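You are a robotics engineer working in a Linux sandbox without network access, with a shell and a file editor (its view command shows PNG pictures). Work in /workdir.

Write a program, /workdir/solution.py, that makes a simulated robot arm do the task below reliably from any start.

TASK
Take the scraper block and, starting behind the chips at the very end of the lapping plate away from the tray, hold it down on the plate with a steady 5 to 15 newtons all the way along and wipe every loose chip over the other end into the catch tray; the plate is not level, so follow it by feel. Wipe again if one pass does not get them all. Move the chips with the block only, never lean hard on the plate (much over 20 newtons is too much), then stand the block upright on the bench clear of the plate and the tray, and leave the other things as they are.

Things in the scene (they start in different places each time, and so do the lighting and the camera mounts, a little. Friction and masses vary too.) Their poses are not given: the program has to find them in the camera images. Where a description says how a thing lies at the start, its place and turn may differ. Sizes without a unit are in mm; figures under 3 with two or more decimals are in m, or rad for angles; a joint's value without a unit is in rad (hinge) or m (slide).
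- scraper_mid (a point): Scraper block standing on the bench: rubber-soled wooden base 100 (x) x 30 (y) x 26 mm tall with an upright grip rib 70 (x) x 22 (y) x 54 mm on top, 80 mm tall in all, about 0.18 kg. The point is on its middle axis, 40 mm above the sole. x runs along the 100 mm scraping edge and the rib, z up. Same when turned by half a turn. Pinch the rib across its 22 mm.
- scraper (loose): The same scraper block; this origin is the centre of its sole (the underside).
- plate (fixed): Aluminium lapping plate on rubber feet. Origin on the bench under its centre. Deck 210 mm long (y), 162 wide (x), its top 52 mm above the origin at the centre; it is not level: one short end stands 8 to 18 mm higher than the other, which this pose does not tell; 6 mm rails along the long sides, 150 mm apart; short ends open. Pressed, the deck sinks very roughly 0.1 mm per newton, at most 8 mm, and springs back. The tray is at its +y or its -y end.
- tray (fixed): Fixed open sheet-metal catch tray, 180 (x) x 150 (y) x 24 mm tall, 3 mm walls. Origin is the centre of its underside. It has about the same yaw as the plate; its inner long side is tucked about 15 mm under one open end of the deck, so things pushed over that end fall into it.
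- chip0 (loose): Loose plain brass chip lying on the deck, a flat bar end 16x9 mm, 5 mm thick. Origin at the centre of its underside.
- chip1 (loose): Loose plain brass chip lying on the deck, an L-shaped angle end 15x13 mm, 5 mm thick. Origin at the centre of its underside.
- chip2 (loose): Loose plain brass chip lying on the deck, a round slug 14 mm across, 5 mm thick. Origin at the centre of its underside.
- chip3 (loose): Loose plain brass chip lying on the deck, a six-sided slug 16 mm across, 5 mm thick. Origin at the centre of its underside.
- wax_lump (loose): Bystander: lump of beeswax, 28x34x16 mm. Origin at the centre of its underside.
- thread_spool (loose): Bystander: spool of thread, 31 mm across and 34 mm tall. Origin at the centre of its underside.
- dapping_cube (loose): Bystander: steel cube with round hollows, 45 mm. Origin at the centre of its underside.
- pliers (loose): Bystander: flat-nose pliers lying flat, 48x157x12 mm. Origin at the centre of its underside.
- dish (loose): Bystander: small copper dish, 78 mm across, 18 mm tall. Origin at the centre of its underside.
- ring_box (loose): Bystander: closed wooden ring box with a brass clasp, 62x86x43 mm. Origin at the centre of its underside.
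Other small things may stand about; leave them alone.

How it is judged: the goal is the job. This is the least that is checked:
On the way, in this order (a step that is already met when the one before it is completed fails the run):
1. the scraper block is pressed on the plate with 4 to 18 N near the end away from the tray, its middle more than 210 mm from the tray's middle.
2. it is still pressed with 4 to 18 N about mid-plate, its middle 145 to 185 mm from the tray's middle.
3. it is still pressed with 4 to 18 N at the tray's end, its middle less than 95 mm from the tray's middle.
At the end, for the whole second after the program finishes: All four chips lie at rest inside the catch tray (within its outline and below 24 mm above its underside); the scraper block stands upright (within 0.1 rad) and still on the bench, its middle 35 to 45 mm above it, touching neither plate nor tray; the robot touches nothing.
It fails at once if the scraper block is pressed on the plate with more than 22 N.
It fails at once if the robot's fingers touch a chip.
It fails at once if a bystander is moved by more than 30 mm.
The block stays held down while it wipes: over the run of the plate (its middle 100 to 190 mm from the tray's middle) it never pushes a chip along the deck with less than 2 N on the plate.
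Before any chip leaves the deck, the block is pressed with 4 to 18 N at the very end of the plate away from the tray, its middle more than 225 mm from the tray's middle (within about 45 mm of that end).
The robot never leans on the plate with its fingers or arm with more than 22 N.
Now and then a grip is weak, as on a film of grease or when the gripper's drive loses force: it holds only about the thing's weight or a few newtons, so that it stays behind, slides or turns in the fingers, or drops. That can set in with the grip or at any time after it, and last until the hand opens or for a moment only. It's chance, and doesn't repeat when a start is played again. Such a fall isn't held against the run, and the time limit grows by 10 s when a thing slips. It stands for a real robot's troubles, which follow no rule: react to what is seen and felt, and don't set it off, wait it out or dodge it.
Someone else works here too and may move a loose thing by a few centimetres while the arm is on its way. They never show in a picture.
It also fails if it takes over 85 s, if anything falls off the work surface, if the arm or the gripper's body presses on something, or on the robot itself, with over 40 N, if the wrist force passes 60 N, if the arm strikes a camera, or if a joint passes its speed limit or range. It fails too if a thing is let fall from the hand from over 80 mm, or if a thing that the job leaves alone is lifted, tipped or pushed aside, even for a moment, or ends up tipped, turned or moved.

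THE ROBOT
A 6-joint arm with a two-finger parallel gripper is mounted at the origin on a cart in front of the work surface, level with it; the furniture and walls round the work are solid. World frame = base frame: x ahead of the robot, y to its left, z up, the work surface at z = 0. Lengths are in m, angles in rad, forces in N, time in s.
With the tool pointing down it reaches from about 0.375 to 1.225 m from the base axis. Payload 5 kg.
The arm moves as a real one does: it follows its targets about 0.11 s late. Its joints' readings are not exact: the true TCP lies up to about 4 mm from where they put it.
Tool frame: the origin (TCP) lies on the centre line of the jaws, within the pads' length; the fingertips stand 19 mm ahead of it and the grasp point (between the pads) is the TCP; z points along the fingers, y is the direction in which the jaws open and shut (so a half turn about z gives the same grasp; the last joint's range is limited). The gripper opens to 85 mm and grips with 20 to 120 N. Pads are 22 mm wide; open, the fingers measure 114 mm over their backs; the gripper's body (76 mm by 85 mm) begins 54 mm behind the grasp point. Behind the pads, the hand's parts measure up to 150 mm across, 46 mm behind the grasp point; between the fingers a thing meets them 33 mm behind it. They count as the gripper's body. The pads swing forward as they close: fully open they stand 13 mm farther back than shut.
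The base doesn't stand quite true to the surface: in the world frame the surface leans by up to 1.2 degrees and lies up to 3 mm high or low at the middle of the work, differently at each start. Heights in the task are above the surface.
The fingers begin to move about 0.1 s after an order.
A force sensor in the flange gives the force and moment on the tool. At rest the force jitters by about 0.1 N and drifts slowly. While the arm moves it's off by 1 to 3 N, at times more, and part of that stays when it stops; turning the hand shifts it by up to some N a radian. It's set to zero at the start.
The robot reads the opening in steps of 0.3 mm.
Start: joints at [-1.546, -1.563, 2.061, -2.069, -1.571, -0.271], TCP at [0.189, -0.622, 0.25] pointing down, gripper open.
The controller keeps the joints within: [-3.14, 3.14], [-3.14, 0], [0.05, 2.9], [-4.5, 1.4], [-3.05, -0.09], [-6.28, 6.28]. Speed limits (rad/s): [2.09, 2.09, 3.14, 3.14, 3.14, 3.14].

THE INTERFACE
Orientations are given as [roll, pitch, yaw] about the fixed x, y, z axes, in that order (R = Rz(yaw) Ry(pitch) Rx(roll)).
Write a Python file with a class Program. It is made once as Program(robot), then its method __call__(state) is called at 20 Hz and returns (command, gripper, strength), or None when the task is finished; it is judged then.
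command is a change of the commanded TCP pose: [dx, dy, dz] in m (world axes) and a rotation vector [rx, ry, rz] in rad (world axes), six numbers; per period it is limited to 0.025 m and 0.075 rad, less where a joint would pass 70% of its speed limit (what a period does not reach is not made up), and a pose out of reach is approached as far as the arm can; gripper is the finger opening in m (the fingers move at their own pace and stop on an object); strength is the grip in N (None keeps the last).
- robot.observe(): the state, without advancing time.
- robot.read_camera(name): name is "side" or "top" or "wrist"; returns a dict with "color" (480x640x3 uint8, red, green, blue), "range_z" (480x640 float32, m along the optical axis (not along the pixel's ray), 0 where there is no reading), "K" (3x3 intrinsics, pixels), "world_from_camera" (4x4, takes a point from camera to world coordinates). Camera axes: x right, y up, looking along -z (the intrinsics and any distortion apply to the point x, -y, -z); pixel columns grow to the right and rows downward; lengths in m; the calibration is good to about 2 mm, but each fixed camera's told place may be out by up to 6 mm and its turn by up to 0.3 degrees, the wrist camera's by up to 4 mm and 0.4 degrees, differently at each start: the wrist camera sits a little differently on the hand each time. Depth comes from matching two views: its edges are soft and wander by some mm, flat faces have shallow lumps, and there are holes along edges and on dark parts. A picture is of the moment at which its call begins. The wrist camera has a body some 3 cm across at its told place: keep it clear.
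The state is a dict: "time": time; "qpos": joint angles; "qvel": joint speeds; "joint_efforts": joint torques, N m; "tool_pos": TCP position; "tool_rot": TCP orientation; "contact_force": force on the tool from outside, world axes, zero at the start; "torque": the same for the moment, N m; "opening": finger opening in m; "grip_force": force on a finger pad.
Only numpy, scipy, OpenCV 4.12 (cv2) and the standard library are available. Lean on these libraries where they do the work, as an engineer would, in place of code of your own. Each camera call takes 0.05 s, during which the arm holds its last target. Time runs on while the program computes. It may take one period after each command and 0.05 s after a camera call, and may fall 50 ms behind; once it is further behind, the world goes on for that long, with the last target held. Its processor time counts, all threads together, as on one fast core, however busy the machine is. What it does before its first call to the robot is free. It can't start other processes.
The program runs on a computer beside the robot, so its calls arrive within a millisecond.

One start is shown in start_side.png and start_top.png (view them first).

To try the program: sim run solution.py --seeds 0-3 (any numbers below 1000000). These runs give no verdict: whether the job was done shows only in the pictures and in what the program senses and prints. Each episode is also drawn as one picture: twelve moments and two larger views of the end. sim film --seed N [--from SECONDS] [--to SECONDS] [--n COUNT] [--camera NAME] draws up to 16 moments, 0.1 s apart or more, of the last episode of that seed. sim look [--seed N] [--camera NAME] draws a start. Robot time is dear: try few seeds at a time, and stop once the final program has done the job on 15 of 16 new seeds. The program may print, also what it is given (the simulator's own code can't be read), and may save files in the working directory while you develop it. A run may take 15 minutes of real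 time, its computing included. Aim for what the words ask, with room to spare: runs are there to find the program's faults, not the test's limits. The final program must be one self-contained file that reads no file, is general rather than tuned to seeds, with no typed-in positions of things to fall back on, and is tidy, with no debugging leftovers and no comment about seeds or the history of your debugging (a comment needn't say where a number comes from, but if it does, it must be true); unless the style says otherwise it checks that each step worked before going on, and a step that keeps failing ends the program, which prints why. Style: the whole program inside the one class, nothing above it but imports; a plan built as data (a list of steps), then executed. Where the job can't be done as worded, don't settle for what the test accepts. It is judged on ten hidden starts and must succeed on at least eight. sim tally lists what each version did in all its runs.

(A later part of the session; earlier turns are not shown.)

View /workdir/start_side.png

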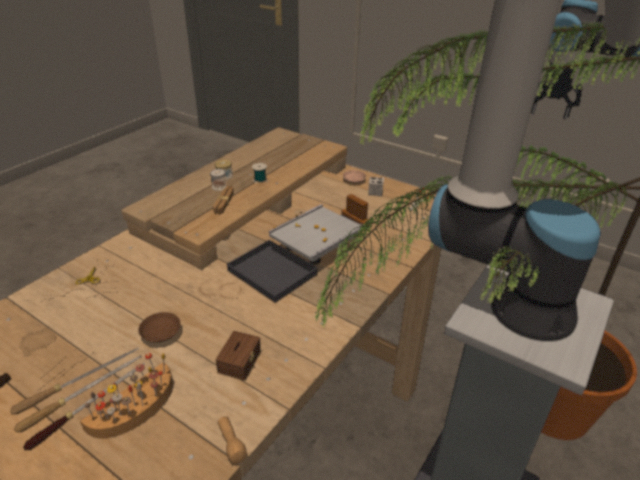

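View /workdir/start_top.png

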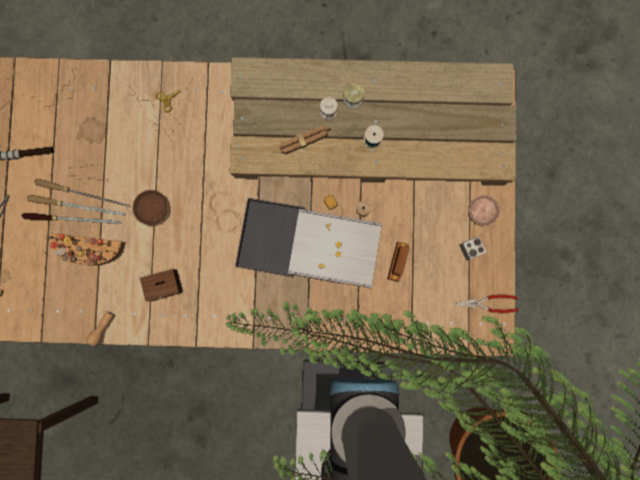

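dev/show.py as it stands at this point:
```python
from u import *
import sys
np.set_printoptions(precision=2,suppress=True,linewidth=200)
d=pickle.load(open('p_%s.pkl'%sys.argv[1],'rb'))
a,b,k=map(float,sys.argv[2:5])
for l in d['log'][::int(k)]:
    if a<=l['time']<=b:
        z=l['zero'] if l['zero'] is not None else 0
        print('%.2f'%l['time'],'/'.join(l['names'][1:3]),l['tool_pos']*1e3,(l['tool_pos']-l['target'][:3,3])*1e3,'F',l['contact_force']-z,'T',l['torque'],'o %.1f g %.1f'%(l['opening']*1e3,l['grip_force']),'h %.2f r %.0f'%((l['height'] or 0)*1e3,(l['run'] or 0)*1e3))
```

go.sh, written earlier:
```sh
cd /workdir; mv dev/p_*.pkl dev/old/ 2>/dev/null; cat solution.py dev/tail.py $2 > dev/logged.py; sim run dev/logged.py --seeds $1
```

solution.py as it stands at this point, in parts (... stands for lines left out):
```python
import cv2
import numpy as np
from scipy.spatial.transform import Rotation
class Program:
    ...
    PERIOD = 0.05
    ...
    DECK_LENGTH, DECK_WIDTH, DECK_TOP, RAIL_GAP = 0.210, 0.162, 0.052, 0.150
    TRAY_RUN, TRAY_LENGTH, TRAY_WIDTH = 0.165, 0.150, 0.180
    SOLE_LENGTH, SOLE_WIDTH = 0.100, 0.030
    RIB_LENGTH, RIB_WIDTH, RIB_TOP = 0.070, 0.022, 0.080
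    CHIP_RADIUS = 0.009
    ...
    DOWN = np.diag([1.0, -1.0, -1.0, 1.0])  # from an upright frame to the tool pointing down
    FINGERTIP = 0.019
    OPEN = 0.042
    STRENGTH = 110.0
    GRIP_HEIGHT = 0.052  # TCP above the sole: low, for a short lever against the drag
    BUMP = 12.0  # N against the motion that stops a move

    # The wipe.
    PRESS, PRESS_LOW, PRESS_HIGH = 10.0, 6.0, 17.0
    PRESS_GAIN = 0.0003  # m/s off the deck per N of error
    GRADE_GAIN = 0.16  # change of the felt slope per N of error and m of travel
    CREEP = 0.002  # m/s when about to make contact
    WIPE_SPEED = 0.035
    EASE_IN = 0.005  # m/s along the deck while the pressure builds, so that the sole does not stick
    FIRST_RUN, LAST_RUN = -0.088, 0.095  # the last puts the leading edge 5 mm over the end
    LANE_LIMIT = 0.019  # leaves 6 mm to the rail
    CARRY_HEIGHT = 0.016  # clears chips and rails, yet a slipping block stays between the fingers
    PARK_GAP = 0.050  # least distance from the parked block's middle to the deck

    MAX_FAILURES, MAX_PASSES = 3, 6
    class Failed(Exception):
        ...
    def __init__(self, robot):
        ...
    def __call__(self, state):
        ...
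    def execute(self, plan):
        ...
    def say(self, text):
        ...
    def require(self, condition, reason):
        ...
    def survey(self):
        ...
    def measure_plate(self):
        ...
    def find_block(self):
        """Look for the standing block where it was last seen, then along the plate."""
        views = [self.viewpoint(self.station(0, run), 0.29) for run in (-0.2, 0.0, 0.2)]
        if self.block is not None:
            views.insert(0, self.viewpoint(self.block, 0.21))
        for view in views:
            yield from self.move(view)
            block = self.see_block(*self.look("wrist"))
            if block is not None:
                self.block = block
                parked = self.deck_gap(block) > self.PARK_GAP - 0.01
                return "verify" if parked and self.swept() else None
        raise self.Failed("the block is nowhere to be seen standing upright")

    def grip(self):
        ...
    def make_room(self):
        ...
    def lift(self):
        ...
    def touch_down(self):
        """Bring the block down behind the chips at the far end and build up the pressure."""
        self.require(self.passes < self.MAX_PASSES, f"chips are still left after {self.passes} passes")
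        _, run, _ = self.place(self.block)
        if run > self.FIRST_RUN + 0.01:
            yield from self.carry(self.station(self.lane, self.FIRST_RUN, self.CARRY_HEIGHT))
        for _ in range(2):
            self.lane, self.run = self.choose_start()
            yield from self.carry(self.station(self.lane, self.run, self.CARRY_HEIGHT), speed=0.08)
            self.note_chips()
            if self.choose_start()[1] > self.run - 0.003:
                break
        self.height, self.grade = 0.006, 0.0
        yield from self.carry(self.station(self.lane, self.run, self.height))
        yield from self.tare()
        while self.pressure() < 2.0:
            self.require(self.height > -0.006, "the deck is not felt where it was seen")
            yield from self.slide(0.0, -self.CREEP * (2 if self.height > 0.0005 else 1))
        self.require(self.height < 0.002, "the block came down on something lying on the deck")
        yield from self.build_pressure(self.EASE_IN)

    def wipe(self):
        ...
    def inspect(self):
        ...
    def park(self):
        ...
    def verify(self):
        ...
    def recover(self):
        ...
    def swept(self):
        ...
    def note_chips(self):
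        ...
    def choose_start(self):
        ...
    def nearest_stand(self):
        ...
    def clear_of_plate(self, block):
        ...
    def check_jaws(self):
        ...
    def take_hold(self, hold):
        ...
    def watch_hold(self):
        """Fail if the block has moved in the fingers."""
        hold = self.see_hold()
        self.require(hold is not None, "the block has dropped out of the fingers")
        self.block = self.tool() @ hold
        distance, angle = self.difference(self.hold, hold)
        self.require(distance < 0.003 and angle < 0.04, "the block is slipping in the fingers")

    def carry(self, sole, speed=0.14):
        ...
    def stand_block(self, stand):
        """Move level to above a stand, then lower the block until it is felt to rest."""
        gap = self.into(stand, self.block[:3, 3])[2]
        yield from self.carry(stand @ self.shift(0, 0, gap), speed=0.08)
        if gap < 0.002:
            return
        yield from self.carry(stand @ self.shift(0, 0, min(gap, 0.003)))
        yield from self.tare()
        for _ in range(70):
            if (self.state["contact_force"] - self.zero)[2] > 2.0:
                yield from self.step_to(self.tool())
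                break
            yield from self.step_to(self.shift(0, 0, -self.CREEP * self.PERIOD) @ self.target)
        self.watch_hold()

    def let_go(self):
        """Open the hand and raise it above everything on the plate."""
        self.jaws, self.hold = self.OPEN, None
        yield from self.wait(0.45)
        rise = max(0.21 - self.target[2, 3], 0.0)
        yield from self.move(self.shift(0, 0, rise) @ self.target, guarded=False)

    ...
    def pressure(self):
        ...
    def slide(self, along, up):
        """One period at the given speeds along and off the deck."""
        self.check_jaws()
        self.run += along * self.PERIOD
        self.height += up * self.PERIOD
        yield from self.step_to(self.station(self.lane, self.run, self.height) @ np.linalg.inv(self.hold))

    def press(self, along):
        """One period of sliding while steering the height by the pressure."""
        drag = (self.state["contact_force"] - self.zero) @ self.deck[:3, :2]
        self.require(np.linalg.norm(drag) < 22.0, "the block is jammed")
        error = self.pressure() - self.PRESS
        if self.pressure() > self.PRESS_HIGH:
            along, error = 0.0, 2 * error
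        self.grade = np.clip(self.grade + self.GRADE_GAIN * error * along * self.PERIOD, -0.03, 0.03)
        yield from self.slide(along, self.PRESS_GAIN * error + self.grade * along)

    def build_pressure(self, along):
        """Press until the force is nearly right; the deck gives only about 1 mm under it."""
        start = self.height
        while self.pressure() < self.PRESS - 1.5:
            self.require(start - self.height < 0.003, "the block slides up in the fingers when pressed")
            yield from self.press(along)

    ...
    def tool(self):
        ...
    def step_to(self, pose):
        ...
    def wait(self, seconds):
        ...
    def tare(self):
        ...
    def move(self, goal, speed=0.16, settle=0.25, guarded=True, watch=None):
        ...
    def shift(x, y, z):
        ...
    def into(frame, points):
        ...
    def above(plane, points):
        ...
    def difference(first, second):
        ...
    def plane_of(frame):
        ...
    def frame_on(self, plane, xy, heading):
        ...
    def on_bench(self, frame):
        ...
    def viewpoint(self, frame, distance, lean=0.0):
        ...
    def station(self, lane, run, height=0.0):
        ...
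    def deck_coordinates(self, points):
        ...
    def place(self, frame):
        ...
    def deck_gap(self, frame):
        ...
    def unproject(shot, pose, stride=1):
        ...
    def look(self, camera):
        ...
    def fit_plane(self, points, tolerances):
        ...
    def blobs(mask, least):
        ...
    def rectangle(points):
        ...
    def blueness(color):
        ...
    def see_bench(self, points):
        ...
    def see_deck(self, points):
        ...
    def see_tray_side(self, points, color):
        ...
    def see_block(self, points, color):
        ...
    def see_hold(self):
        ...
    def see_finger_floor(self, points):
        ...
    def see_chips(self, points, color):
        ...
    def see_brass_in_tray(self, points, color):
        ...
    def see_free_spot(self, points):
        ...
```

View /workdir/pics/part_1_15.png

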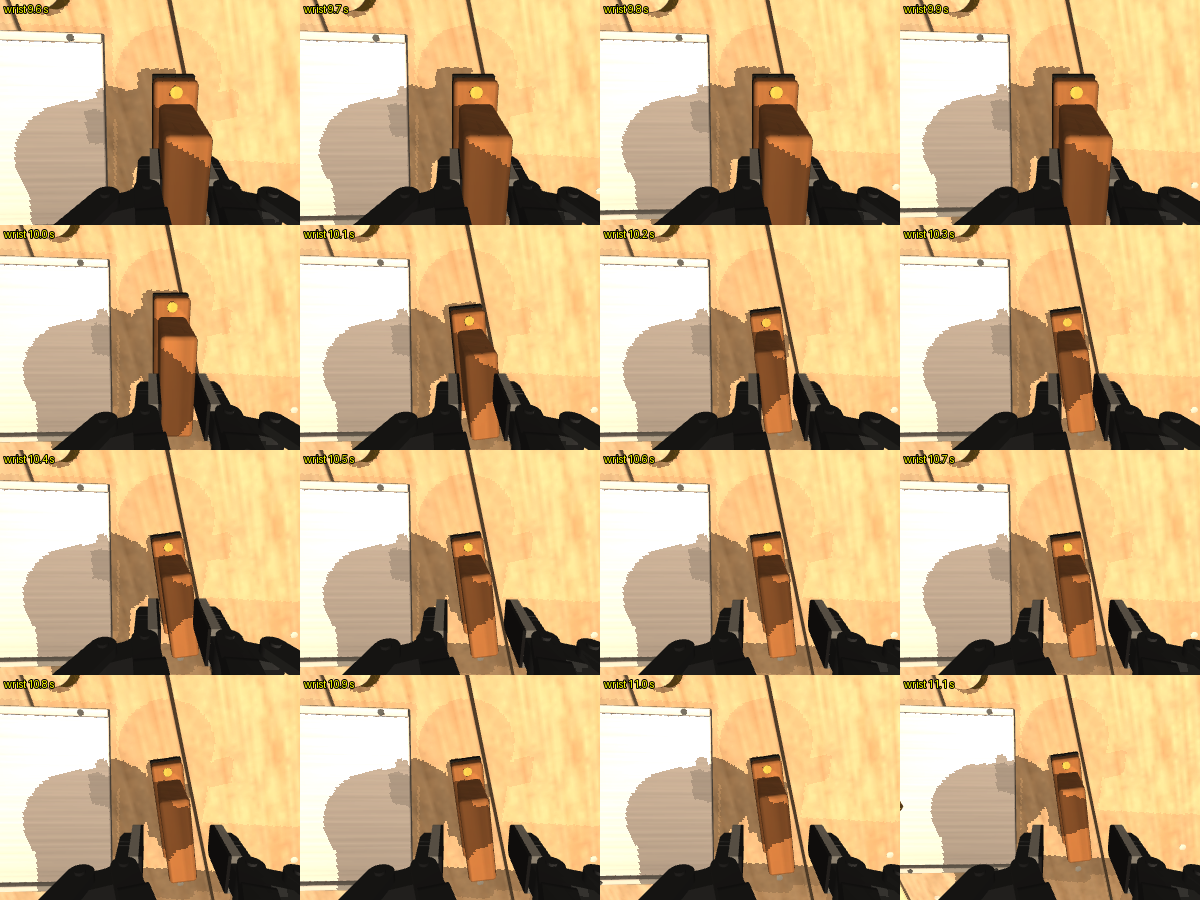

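```bash
cd /workdir; python3 - <<'E'
s=open('solution.py').read()
def rep(a,b):
    global s
    assert s.count(a)==1,a
    s=s.replace(a,b)
rep("PRESS_GAIN = 0.0003","PRESS_GAIN = 0.00022")
rep("GRADE_GAIN = 0.16","GRADE_GAIN = 0.13")
rep("CREEP = 0.002 ","CREEP = 0.0013 ")
rep("EASE_IN = 0.005","EASE_IN = 0.004")
rep('''        while self.pressure() < 2.0:''','''        while self.pressure() < 1.5:''')
rep("-self.CREEP * (2 if self.height > 0.0005 else 1))","-self.CREEP - np.clip(2 * self.height, 0.0, 0.003))")
rep('''        yield from self.build_pressure(self.EASE_IN)
''','''        for goal in np.linspace(self.PRESS_LOW, self.PRESS, 12):
            yield from self.press(self.EASE_IN, goal)
        yield from self.build_pressure(self.EASE_IN)
''')
rep('''    def press(self, along):
''','''    def press(self, along, goal=PRESS):
''')
rep("error = self.pressure() - self.PRESS\n","error = self.pressure() - goal\n")
rep('''        """Press until the force is nearly right; the deck gives only about 1 mm under it."""
        start = self.height
        while self.pressure() < self.PRESS - 1.5:
            self.require(start - self.height < 0.003, "the block slides up in the fingers when pressed")
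            yield from self.press(along)
''','''        """Press until the force is nearly right, watching that the block does not give way instead."""
        for tick in range(50):
            if self.pressure() > self.PRESS - 2.0:
                return
            if tick % 5 == 4:
                self.watch_hold()
            yield from self.press(along)
        raise self.Failed("the pressure does not build up")
''')
rep("distance < 0.003 and angle < 0.04","distance < 0.002 and angle < 0.04")
rep("min(gap, 0.003)","min(gap, 0.002)")
rep("for _ in range(70):","for _ in range(80):")
open('solution.py','w').write(s)
E
cat >> dev/tail.py <<'E'
    def difference(s,a,b):
        d=_Base.difference(a,b)
        if a is s.hold: s._dev=getattr(s,'_dev',[])+[d]
        return d
    def verify(s):
        r=yield from super().verify()
        d=np.array(s._dev); s.say('   [dev] watch n=%d top dist %s top ang %s block %s'%(len(d),(np.sort(d[:,0])[-4:]*1e3).round(1),np.sort(d[:,1])[-4:].round(3),(s.place(s.block)*1e3).round())); return r
E
mk(){ (cat solution.py dev/tail.py dev/fault.py; echo "FAULT=dict(step='$2',when=lambda s,p:$3,dur=$4,fake=$5,gap=$6)") > dev/f_$1.py; }
mk B wipe 'p[1]>0.0' 99 True 0.0222
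mk E inspect 'p[1]<0.05' 99 True 0.0228
mk F park 'p[1]<-0.108' 99 True 0.0228
mk H touch_down 'p[1]>-0.147' 99 True 0.0228
(cat solution.py dev/tail.py; cat <<'E'
_L2=Program
class Program(_L2):
    def lift(s):
        if not hasattr(s,'_did'):
            s._did=1
            yield from s.carry(s.shift(0,0,.008)@s.block)
            yield from s.stand_block(s.on_bench(s.station(0.02,-0.130)))
            yield from s.let_go()
            s.spot=None; s.block=s.block@s.shift(0.02,-0.03*s.toward,0)
            return "grip"
        return (yield from super().lift())
E
) > dev/f_G.py
mv dev/p_*.pkl dev/old/
for x in B:15 E:17 F:18 H:19 G:20; do echo "== $x"; sim run dev/f_${x%:*}.py --seeds ${x#*:} | grep -v "^1 run"; done
```

```text
== B:15
seed 15: ran (80.23 s, 0.08 s of it while the program computed)
  peaks (forces smoothed over 0.04 s; joint_speed as a share of its limit): {'wrist_N': 15.95, 'joint_speed': 0.52}
  printed:
      4.1 s  4 chips on the deck
      4.1 s     [dev] id [534. 194.] chips [[48.0, 8.0], [16.0, 37.0], [-8.0, 8.0], [-48.0, 34.0]] top block [  14. -169.  -42.] slope 0.085
      9.0 s     [dev] found [  11. -164.  -41.] gripped [  11. -159.  -41.] hold [ 0.5 -4.7 52. ]
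      9.3 s  lift failed: the block is slipping in the fingers
     18.0 s     [dev] found [  10. -159.  -42.] gripped [  11. -159.  -42.] hold [ 0.9 -4.6 52.1]
     24.1 s     [dev] lane -16.4 run -85.4 h -0.66 hold [ 0.9 -4.6 52.1]
     26.9 s     [dev] FAULT at [-16.   2.  -1.]
     30.4 s  wipe failed: the block is slipping in the fingers
     36.4 s  grip failed: the grip has lost its force
     41.8 s     [dev] found [-17.  34.  -0.] gripped [-16.  34.  -1.] hold [ 0.9 -4.7 53.1]
     47.8 s     [dev] lane -16.4 run -85.4 h -0.63 hold [ 0.9 -4.7 53.1]
     53.6 s  pass 2: pressed with 8.2 to 10.4 N
     56.9 s     [dev] end h -2.53 hold [ 1.3 -4.8 53.1] resid 0.3 chips [[49.0, 11.0], [50.0, 7.0], [51.0, 7.0]]
     61.2 s     [dev] lane 19.0 run -85.0 h -0.71 hold [ 1.3 -4.8 53.1]
     67.0 s  pass 3: pressed with 8.2 to 10.9 N
     70.3 s     [dev] end h -2.62 hold [ 1.  -4.7 53.1] resid -0.4 chips []
     78.8 s  done: deck clear, block parked, 531 mm2 of brass in the tray in 4 groups
     78.8 s     [dev] watch n=127 top dist [0.9 1.3 2.  4.1] top ang [0.007 0.007 0.007 0.007] block [  10. -159.  -40.]
seed 15 drawn, picture: /workdir/pics/film_23_15.png
== E:17
seed 17: ran (59.25 s, 0.05 s of it while the program computed)
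  peaks (forces smoothed over 0.04 s; joint_speed as a share of its limit): {'wrist_N': 12.86, 'joint_speed': 0.47}
  printed:
      3.7 s  4 chips on the deck
      3.7 s     [dev] id [554.  77.] chips [[45.0, 22.0], [18.0, 2.0], [-20.0, 21.0], [-42.0, 31.0]] top block [  -5. -160.  -67.] slope -0.065
      8.7 s     [dev] found [  -1. -161.  -60.] gripped [  -0. -164.  -61.] hold [ 0.2 -1.9 53. ]
     16.4 s     [dev] lane -10.2 run -82.0 h -2.23 hold [ 0.2 -1.9 53. ]
     22.1 s  pass 1: pressed with 7.7 to 12.4 N
     23.6 s     [dev] FAULT at [-10.  40.  16.]
     23.8 s  inspect failed: the block is slipping in the fingers
     29.6 s     [dev] found [-10.  -1.   0.] gripped [-9. -1. -1.] hold [ 0.6 -2.  52.7]
     34.1 s     [dev] end h -1.95 hold [ 0.6 -2.  52.7] resid -1.4 chips [[47.0, 23.0], [46.0, 23.0]]
     39.6 s     [dev] lane 19.0 run -82.0 h -2.26 hold [ 0.6 -2.  52.7]
     45.4 s  pass 2: pressed with 8.2 to 12.9 N
     48.7 s     [dev] end h -2.02 hold [ 0.4 -2.1 52.7] resid -0.7 chips []
     57.9 s  done: deck clear, block parked, 605 mm2 of brass in the tray in 4 groups
     57.9 s     [dev] watch n=121 top dist [ 0.7  0.8  0.9 16.4] top ang [0.006 0.006 0.006 0.008] block [  -1. -163.  -61.]
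seed 17 drawn, picture: /workdir/pics/film_24_17.png
== F:18
seed 18: ran (72.95 s)
  peaks (forces smoothed over 0.04 s; joint_speed as a share of its limit): {'wrist_N': 12.23, 'joint_speed': 0.5}
  printed:
      3.9 s  4 chips on the deck
      3.9 s     [dev] id [525. 127.] chips [[49.0, -6.0], [21.0, 34.0], [-12.0, -12.0], [-40.0, 30.0]] top block [  10. -166.  -78.] slope -0.092
      8.7 s     [dev] found [   2. -161.  -65.] gripped [   3. -162.  -66.] hold [ 0.1 -0.6 53. ]
     17.0 s     [dev] lane -7.7 run -80.6 h -2.37 hold [ 0.1 -0.6 53. ]
     22.7 s  pass 1: pressed with 8.3 to 11.7 N
     26.0 s     [dev] end h -2.63 hold [ 0.2 -0.6 53. ] resid -0.3 chips [[52.0, -3.0], [51.0, -4.0], [50.0, -7.0]]
     31.6 s     [dev] lane 19.0 run -81.6 h -2.12 hold [ 0.2 -0.6 53. ]
     37.4 s  pass 2: pressed with 8.1 to 11.8 N
     40.6 s     [dev] end h -2.51 hold [-0.  -0.7 53. ] resid -0.3 chips []
     41.8 s     [dev] FAULT at [  18. -109.   16.]
     42.0 s  park failed: the block is slipping in the fingers
     48.4 s  find block failed: the block is nowhere to be seen standing upright
     55.8 s  find block failed: the block is nowhere to be seen standing upright
     63.2 s  find block failed: the block is nowhere to be seen standing upright
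     70.7 s  find block failed: the block is nowhere to be seen standing upright
     71.7 s  giving up, as find block keeps failing: the block is nowhere to be seen standing upright
seed 18 drawn, picture: /workdir/pics/film_25_18.png
== H:19
seed 19: ran (41.5 s)
  peaks (forces smoothed over 0.04 s; joint_speed as a share of its limit): {'wrist_N': 3.32, 'joint_speed': 0.45}
  printed:
      3.5 s  4 chips on the deck
      3.5 s     [dev] id [526.  32.] chips [[24.0, -59.0], [23.0, -1.0], [-22.0, -51.0], [-43.0, -10.0]] top block [  10. -163.  -64.] slope -0.070
      8.4 s     [dev] found [   4. -163.  -61.] gripped [   4. -166.  -61.] hold [ 0.3 -3.2 52. ]
     10.4 s     [dev] FAULT at [  -1. -140.   13.]
     10.7 s  touch down failed: the block is slipping in the fingers
     16.9 s  find block failed: the block is nowhere to be seen standing upright
     24.4 s  find block failed: the block is nowhere to be seen standing upright
     31.8 s  find block failed: the block is nowhere to be seen standing upright
     39.2 s  find block failed: the block is nowhere to be seen standing upright
     40.2 s  giving up, as find block keeps failing: the block is nowhere to be seen standing upright
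seed 19 drawn, picture: /workdir/pics/film_26_19.png
== G:20
seed 20: stopped at 14.67 s: the force at the wrist passed 60 N (14.67 s)
  peaks (forces smoothed over 0.04 s; joint_speed as a share of its limit): {'wrist_N': 61.11, 'joint_speed': 0.49}
  printed:
      3.8 s  4 chips on the deck
      3.8 s     [dev] id [522. 105.] chips [[49.0, 12.0], [18.0, 23.0], [-16.0, 26.0], [-51.0, -21.0]] top block [  -4. -149.  -57.] slope -0.052
      8.7 s     [dev] found [  -3. -160.  -61.] gripped [  -2. -160.  -64.] hold [ 0.2 -1.1 54.7]
seed 20 drawn, picture: /workdir/pics/film_27_20.png
```

```bash
cd /workdir; sim film --seed 18 --from 41.7 --to 44.7 --n 16 --camera wrist; sim film --seed 19 --from 10.3 --to 12.6 --n 16 --camera wrist; sim film --seed 20 --from 9 --to 14.7 --n 16 --camera wrist; cd dev; ls p_*;  S="s/\[[^]]*\] \[[^]]*\]//"; python3 show.py 534_194 8.6 12.5 3 | sed "$S"
```

```text
picture: /workdir/pics/part_2_18.png
picture: /workdir/pics/part_3_19.png
picture: /workdir/pics/part_4_20.png
p_525_127.pkl
p_526_32.pkl
p_534_194.pkl
p_554_77.pkl
8.65 grip/grip  F [-3.2   0.45  7.2 ] T [-0.02  0.7   0.03] o 20.9 g 107.0 h 0.00 r 0
8.80 grip/grip  F [-2.52  0.09  7.31] T [-0.03  0.68  0.03] o 20.9 g 107.0 h 0.00 r 0
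8.95 grip/grip  F [-0.97  0.24  3.37] T [-0.07  0.02  0.02] o 20.9 g 108.3 h 0.00 r 0
9.15 lift/carry  F [ 0.5  -0.02 -2.68] T [-0.11 -0.18  0.03] o 21.8 g 19.3 h 0.00 r 0
9.40 recover/wait  F [-0.57 -0.   -1.69] T [-0.05 -0.11  0.02] o 20.9 g 107.4 h 0.00 r 0
9.60 recover/stand_block  F [-0.48 -0.29 -2.98] T [-0.04 -0.06  0.03] o 20.9 g 107.5 h 0.00 r 0
9.80 recover/stand_block  F [ 0.14 -0.2  -3.31] T [-0.05 -0.1   0.02] o 20.9 g 107.5 h 0.00 r 0
10.00 recover/stand_block  F [-0.12  0.2  -2.52] T [-0.04 -0.09  0.03] o 20.9 g 107.5 h 0.00 r 0
10.25 recover/stand_block  F [-0.59 -0.47 -1.84] T [-0.05 -0.1   0.02] o 20.9 g 107.5 h 0.00 r 0
10.45 recover/stand_block  F [-0.32 -0.11 -2.3 ] T [-0.04 -0.11  0.02] o 20.9 g 107.5 h 0.00 r 0
10.65 recover/stand_block  F [-0.44 -0.   -2.3 ] T [-0.05 -0.1   0.02] o 20.9 g 107.5 h 0.00 r 0
10.80 recover/stand_block  F [-0.16  0.08 -0.09] T [-0.06 -0.1   0.03] o 20.9 g 107.5 h 0.00 r 0
10.95 recover/stand_block  F [-0.14 -0.17  0.26] T [-0.05 -0.1   0.03] o 20.9 g 107.5 h 0.00 r 0
11.10 recover/stand_block  F [-0.15  0.05  0.04] T [-0.05 -0.11  0.03] o 20.9 g 107.5 h 0.00 r 0
11.25 recover/stand_block  F [-0.14  0.05  0.07] T [-0.04 -0.11  0.02] o 20.9 g 107.5 h 0.00 r 0
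11.40 recover/stand_block  F [-0.13 -0.43  0.11] T [-0.04 -0.11  0.02] o 20.9 g 107.5 h 0.00 r 0
11.55 recover/stand_block  F [-0.12  0.14  0.44] T [-0.04 -0.11  0.03] o 20.9 g 107.5 h 0.00 r 0
11.70 recover/stand_block  F [-0.2  -0.34  0.56] T [-0.04 -0.11  0.02] o 20.9 g 107.5 h 0.00 r 0
11.85 recover/stand_block  F [-0.09 -0.32  0.14] T [-0.04 -0.11  0.02] o 20.9 g 107.5 h 0.00 r 0
12.00 recover/stand_block  F [-0.15 -0.3   0.28] T [-0.04 -0.11  0.02] o 20.9 g 107.5 h 0.00 r 0
12.15 recover/stand_block  F [-1.34 -0.26  1.77] T [0.03 0.14 0.01] o 20.9 g 107.5 h 0.00 r 0
12.35 recover/let_go  F [-1.98 -0.24  3.17] T [0.06 0.34 0.01] o 20.9 g 108.1 h 0.00 r 0
12.50 recover/let_go  F [ 0.08 -0.19  2.53] T [-0.04 -0.11  0.01] o 34.0 g 0.0 h 0.00 r 0
```

View /workdir/pics/part_2_18.png

View /workdir/pics/part_3_19.png

View /workdir/pics/part_4_20.png

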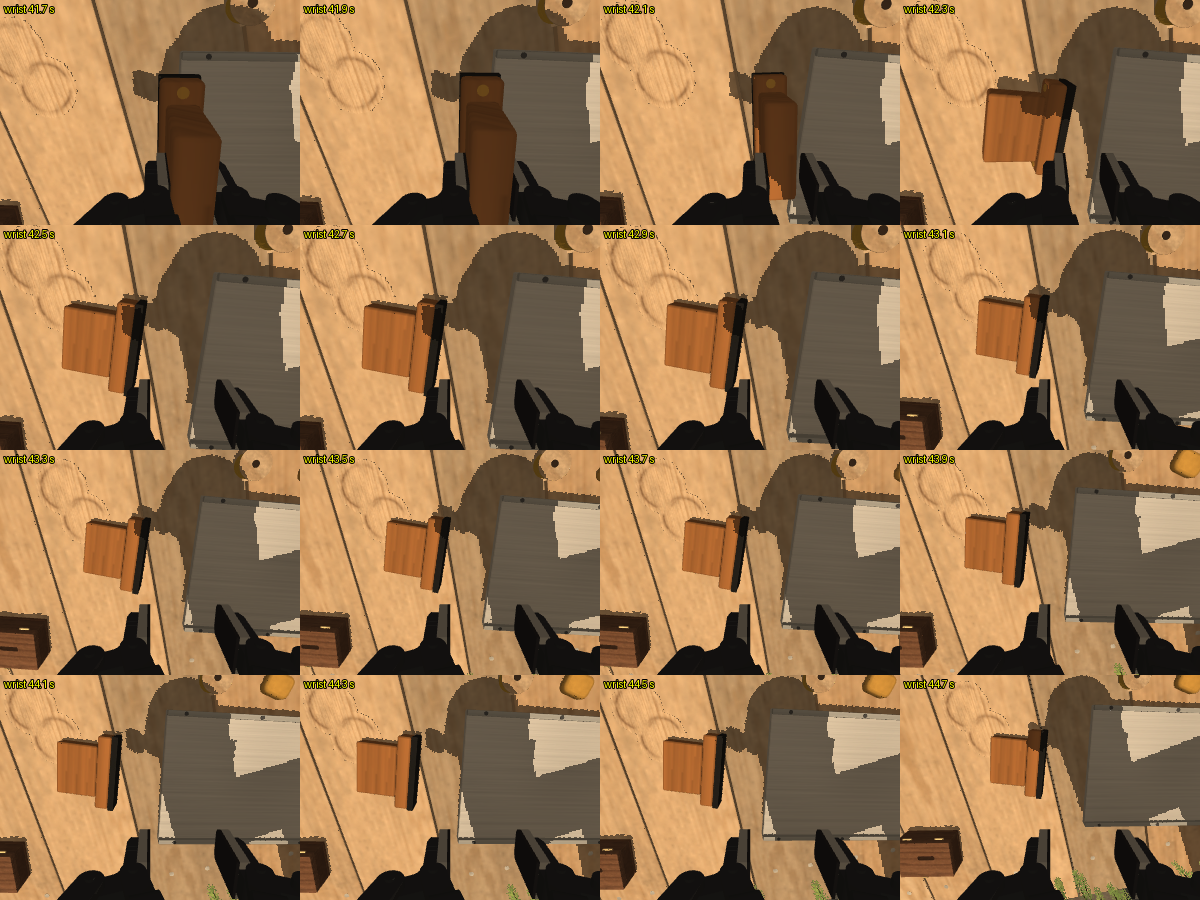

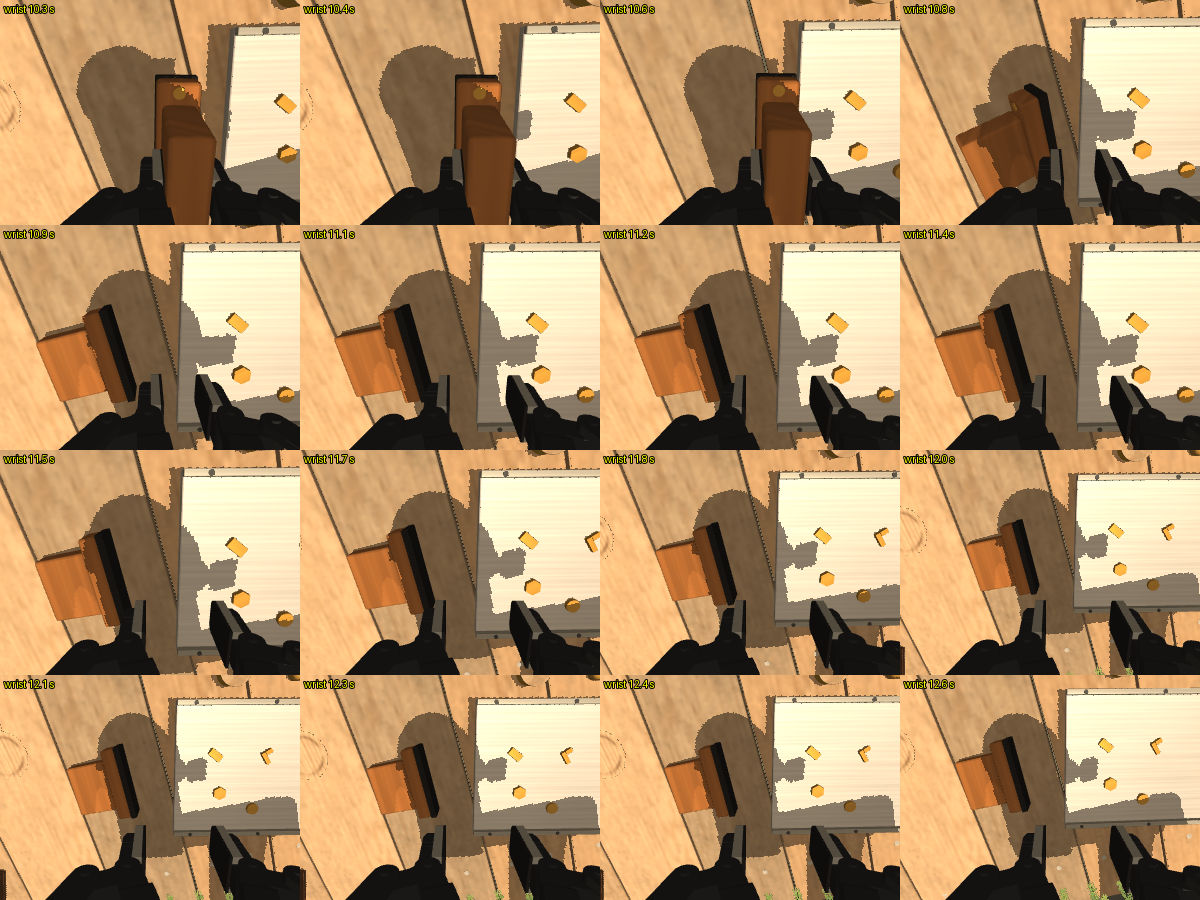

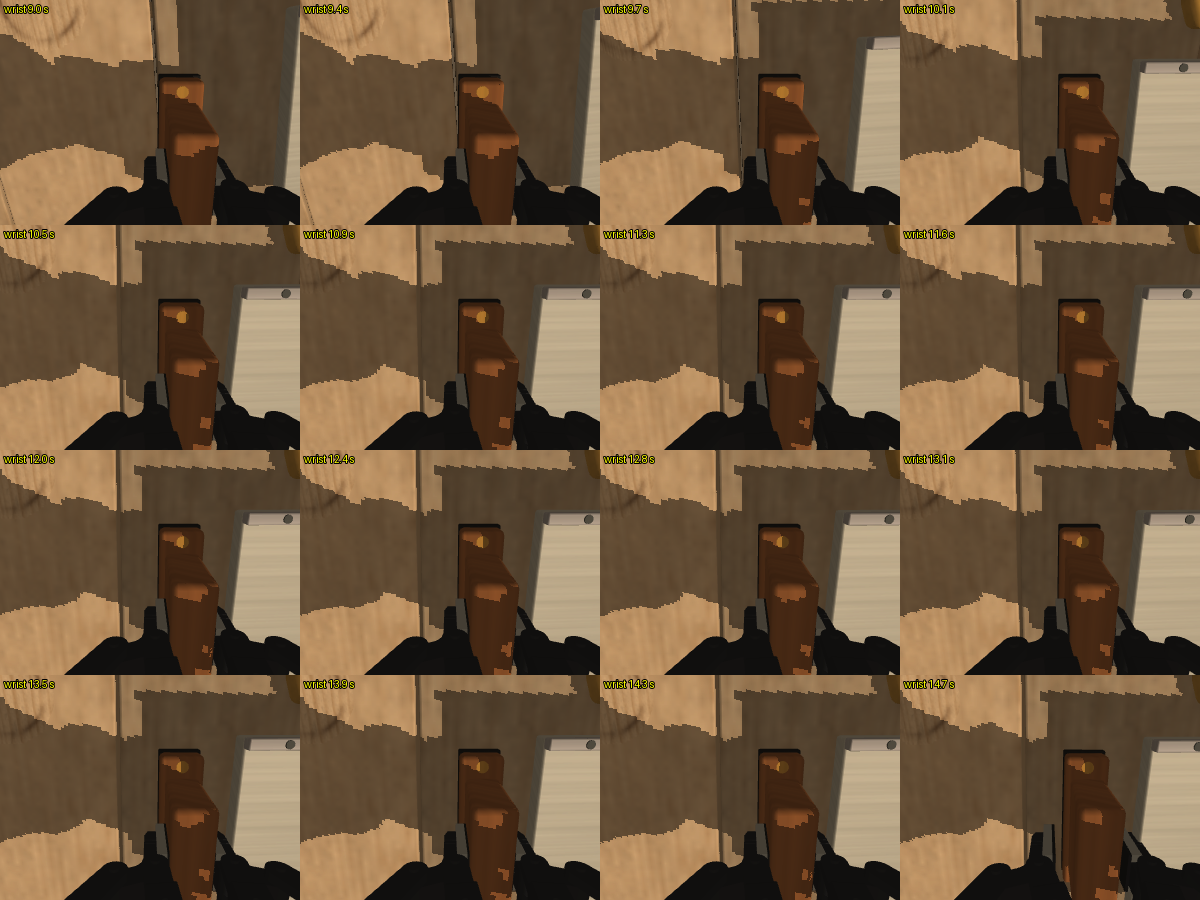

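```bash
cd /workdir; python3 - <<'E'
s=open('solution.py').read()
def rep(a,b):
    global s
    assert s.count(a)==1,a
    s=s.replace(a,b)
rep('''        """Look for the standing block where it was last seen, then along the plate."""
        views = [self.viewpoint(self.station(0, run), 0.29) for run in (-0.2, 0.0, 0.2)]
        if self.block is not None:
            views.insert(0, self.viewpoint(self.block, 0.21))
        for view in views:
            yield from self.move(view)
''','''        """Look for the standing block from here, above where it was last seen, then along the plate."""
        views = [self.target] + [self.viewpoint(self.station(0, run), 0.29) for run in (-0.2, 0.0, 0.2)]
        if self.block is not None:
            views.insert(1, self.viewpoint(self.block, 0.24))
        for view in views:
            if view is not self.target:
                yield from self.move(view)
''')
rep('''        """Open the hand and raise it above everything on the plate."""''','''        """Open the hand and raise the fingertips clear of the rib."""''')
rep("rise = max(0.21 - self.target[2, 3], 0.0)","rise = np.clip(0.21 - self.target[2, 3], 0.0, 0.075)")
rep("distance < 0.002 and angle < 0.04","distance < 0.0025 and angle < 0.04")
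rep("WIPE_SPEED = 0.035","WIPE_SPEED = 0.040")
open('solution.py','w').write(s)
E
(cat solution.py dev/tail.py; cat <<'E'
_L2=Program
class Program(_L2):
    def lift(s):
        if not hasattr(s,'_did'):
            s._did=1
            yield from s.carry(s.shift(0,0,.008)@s.block)
            yield from s.stand_block(s.on_bench(s.station(0.02,-0.137)))
            s.OPEN=0.026
            yield from s.let_go()
            del s.OPEN
            s.spot=None; s.block=s.block@s.shift(0.02,-0.03*s.toward,0)
            return "grip"
        return (yield from super().lift())
E
) > dev/f_G.py
sim run dev/f_G.py --seeds 20; sh dev/go.sh 21-28 | grep -v "drawn\|end h\|lane"
```

```text
seed 20: ran (70.31 s, 0.06 s of it while the program computed)
  peaks (forces smoothed over 0.04 s; joint_speed as a share of its limit): {'wrist_N': 21.59, 'joint_speed': 0.49}
  printed:
      3.8 s  4 chips on the deck
      3.8 s     [dev] id [522. 105.] chips [[49.0, 12.0], [18.0, 23.0], [-16.0, 26.0], [-51.0, -21.0]] top block [  -4. -149.  -57.] slope -0.052
      8.2 s     [dev] found [  -2. -159.  -61.] gripped [  -2. -161.  -64.] hold [ 0.1 -1.1 54.8]
     18.6 s     [dev] found [  40. -164.  -63.] gripped [  19. -134.  -62.] hold [-0.4 -1.4 82.6]
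     18.6 s  the block stands too close to something for a low grip; moving it
     28.6 s     [dev] found [  20. -157.  -61.] gripped [  20. -156.  -63.] hold [ 0.1 -1.1 54.7]
     36.2 s     [dev] lane -19.0 run -83.2 h -1.76 hold [ 0.1 -1.1 54.7]
     41.4 s  pass 1: pressed with 8.2 to 13.2 N
     44.7 s     [dev] end h -0.34 hold [-0.2 -1.1 54.6] resid 0.0 chips [[52.0, 14.0], [51.0, 13.0]]
     49.9 s     [dev] lane 19.0 run -83.6 h -1.68 hold [-0.2 -1.1 54.6]
     55.1 s  pass 2: pressed with 7.5 to 13.3 N
     58.4 s     [dev] end h -0.35 hold [-0.2 -1.2 54.6] resid -0.5 chips []
     68.9 s  done: deck clear, block parked, 600 mm2 of brass in the tray in 4 groups
     68.9 s     [dev] watch n=125 top dist [0.5 0.5 0.6 0.6] top ang [0.006 0.007 0.007 0.008] block [  19. -157.  -63.]
seed 20 drawn, picture: /workdir/pics/film_28_20.png
1 run
seed 21: ran (33.7 s)
  peaks (forces smoothed over 0.04 s; joint_speed as a share of its limit): {'wrist_N': 10.83, 'joint_speed': 0.53}
  printed:
      4.1 s  4 chips on the deck
      4.1 s     [dev] id [520. 180.] chips [[53.0, 10.0], [17.0, -35.0], [-9.0, -8.0], [-15.0, 44.0]] top block [   7. -160.  -39.] slope 0.052
      8.3 s     [dev] found [   3. -167.  -41.] gripped [   5. -165.  -41.] hold [-0.1 -0.8 52.5]
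     20.6 s  pass 1: pressed with 7.8 to 12.3 N
     32.4 s  done: deck clear, block parked, 643 mm2 of brass in the tray in 4 groups
     32.4 s     [dev] watch n=64 top dist [0.4 0.4 0.5 0.6] top ang [0.005 0.005 0.006 0.006] block [   5. -166.  -41.]
seed 22: ran (52.99 s, 0.09 s of it while the program computed)
  peaks (forces smoothed over 0.04 s; joint_speed as a share of its limit): {'wrist_N': 13.93, 'joint_speed': 0.49}
  printed:
      4.0 s  4 chips on the deck
      4.0 s     [dev] id [565. 157.] chips [[54.0, -3.0], [13.0, -2.0], [-32.0, -60.0], [-48.0, 2.0]] top block [  10. -157.  -60.] slope -0.059
      8.4 s  grip failed: the grip has lost its force
     12.8 s     [dev] found [   7. -163.  -62.] gripped [   8. -164.  -63.] hold [ 0.4 -1.1 53.5]
     25.6 s  pass 1: pressed with 8.0 to 13.2 N
     39.4 s  pass 2: pressed with 8.2 to 12.9 N
     51.5 s  done: deck clear, block parked, 612 mm2 of brass in the tray in 4 groups
     51.5 s     [dev] watch n=100 top dist [0.5 0.5 0.6 0.7] top ang [0.005 0.005 0.005 0.008] block [   8. -164.  -63.]
seed 23: ran (49.05 s, 0.05 s of it while the program computed)
  peaks (forces smoothed over 0.04 s; joint_speed as a share of its limit): {'wrist_N': 11.39, 'joint_speed': 0.5}
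  printed:
      3.9 s  4 chips on the deck
      3.9 s     [dev] id [541. 120.] chips [[54.0, 15.0], [18.0, -27.0], [-12.0, -19.0], [-47.0, 8.0]] top block [  10. -157.  -65.] slope -0.060
      8.2 s     [dev] found [   6. -161.  -63.] gripped [   8. -162.  -63.] hold [ 1.2 -0.8 52. ]
     21.4 s  pass 1: pressed with 8.0 to 11.4 N
     35.6 s  pass 2: pressed with 7.9 to 12.0 N
     47.6 s  done: deck clear, block parked, 616 mm2 of brass in the tray in 4 groups
     47.6 s     [dev] watch n=107 top dist [0.6 0.7 0.8 0.9] top ang [0.009 0.01  0.01  0.011] block [   7. -161.  -64.]
seed 24: ran (45.61 s, 0.06 s of it while the program computed)
  peaks (forces smoothed over 0.04 s; joint_speed as a share of its limit): {'wrist_N': 12.81, 'joint_speed': 0.45}
  printed:
      3.5 s  4 chips on the deck
      3.5 s     [dev] id [517.  37.] chips [[49.0, -30.0], [20.0, -7.0], [-16.0, -21.0], [-42.0, 9.0]] top block [  -0. -162.  -42.] slope 0.089
      7.7 s     [dev] found [   6. -163.  -41.] gripped [   5. -161.  -42.] hold [-0.2 -4.2 52.5]
     19.4 s  pass 1: pressed with 7.6 to 10.5 N
     32.5 s  pass 2: pressed with 8.1 to 10.9 N
     44.2 s  done: deck clear, block parked, 610 mm2 of brass in the tray in 4 groups
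     44.2 s     [dev] watch n=93 top dist [0.4 0.4 0.5 0.5] top ang [0.006 0.006 0.006 0.006] block [   5. -160.  -39.]
seed 25: ran (48.13 s, 0.08 s of it while the program computed)
  peaks (forces smoothed over 0.04 s; joint_speed as a share of its limit): {'wrist_N': 10.85, 'joint_speed': 0.47}
  printed:
      3.6 s  4 chips on the deck
      3.6 s     [dev] id [518.  68.] chips [[51.0, -29.0], [20.0, 5.0], [-16.0, -5.0], [-51.0, 6.0]] top block [   0. -172.  -49.] slope 0.041
      7.7 s     [dev] found [  -1. -164.  -45.] gripped [   1. -161.  -45.] hold [ 0.1 -3.6 51.7]
     20.6 s  pass 1: pressed with 8.3 to 11.2 N
     34.9 s  pass 2: pressed with 7.7 to 11.0 N
     46.7 s  done: deck clear, block parked, 650 mm2 of brass in the tray in 4 groups
     46.7 s     [dev] watch n=101 top dist [0.4 0.4 0.4 0.6] top ang [0.006 0.006 0.006 0.007] block [   1. -161.  -43.]
seed 26: ran (48.6 s, 0.05 s of it while the program computed)
  peaks (forces smoothed over 0.04 s; joint_speed as a share of its limit): {'wrist_N': 12.23, 'joint_speed': 0.48}
  printed:
      3.8 s  4 chips on the deck
      3.8 s     [dev] id [530.  84.] chips [[53.0, 16.0], [21.0, -33.0], [-13.0, -32.0], [-49.0, 15.0]] top block [   0. -161.  -70.] slope -0.077
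      8.1 s     [dev] found [   2. -162.  -64.] gripped [   0. -162.  -66.] hold [-0.1 -1.7 53.7]
     20.9 s  pass 1: pressed with 7.3 to 12.7 N
     34.8 s  pass 2: pressed with 8.1 to 12.3 N
     47.2 s  done: deck clear, block parked, 609 mm2 of brass in the tray in 4 groups
     47.2 s     [dev] watch n=104 top dist [0.5 0.5 0.5 0.6] top ang [0.006 0.007 0.007 0.009] block [   0. -162.  -67.]
seed 27: ran (48.87 s, 0.07 s of it while the program computed)
  peaks (forces smoothed over 0.04 s; joint_speed as a share of its limit): {'wrist_N': 11.52, 'joint_speed': 0.52}
  printed:
      4.0 s  4 chips on the deck
      4.0 s     [dev] id [515. 172.] chips [[38.0, -37.0], [12.0, 9.0], [-8.0, 1.0], [-48.0, 8.0]] top block [  12. -155.  -59.] slope -0.094
      8.4 s     [dev] found [   4. -158.  -65.] gripped [   5. -158.  -64.] hold [-0.3  1.  51.1]
     21.3 s  pass 1: pressed with 7.6 to 11.5 N
     35.5 s  pass 2: pressed with 7.8 to 11.3 N
     47.5 s  done: deck clear, block parked, 623 mm2 of brass in the tray in 4 groups
     47.5 s     [dev] watch n=106 top dist [0.5 0.6 0.6 0.6] top ang [0.008 0.008 0.008 0.008] block [   5. -156.  -65.]
seed 28: ran (57.0 s, 0.05 s of it while the program computed)
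  peaks (forces smoothed over 0.04 s; joint_speed as a share of its limit): {'wrist_N': 12.3, 'joint_speed': 0.5}
  printed:
      4.0 s  4 chips on the deck
      4.0 s     [dev] id [554. 144.] chips [[47.0, -12.0], [15.0, 9.0], [-12.0, -32.0], [-40.0, -10.0]] top block [   8. -162.  -41.] slope 0.046
      8.2 s     [dev] found [   7. -166.  -45.] gripped [   7. -162.  -44.] hold [-0.1 -3.  51.5]
      9.9 s  touch down failed: the block is slipping in the fingers
     18.2 s     [dev] found [   6. -163.  -46.] gripped [   7. -162.  -45.] hold [ 0.5 -3.1 51.6]
     30.4 s  pass 1: pressed with 8.3 to 11.3 N
     43.9 s  pass 2: pressed with 8.5 to 11.7 N
     55.6 s  done: deck clear, block parked, 588 mm2 of brass in the tray in 4 groups
     55.6 s     [dev] watch n=120 top dist [0.5 0.5 0.5 3.1] top ang [0.005 0.005 0.006 0.007] block [   6. -162.  -45.]
8 run
```

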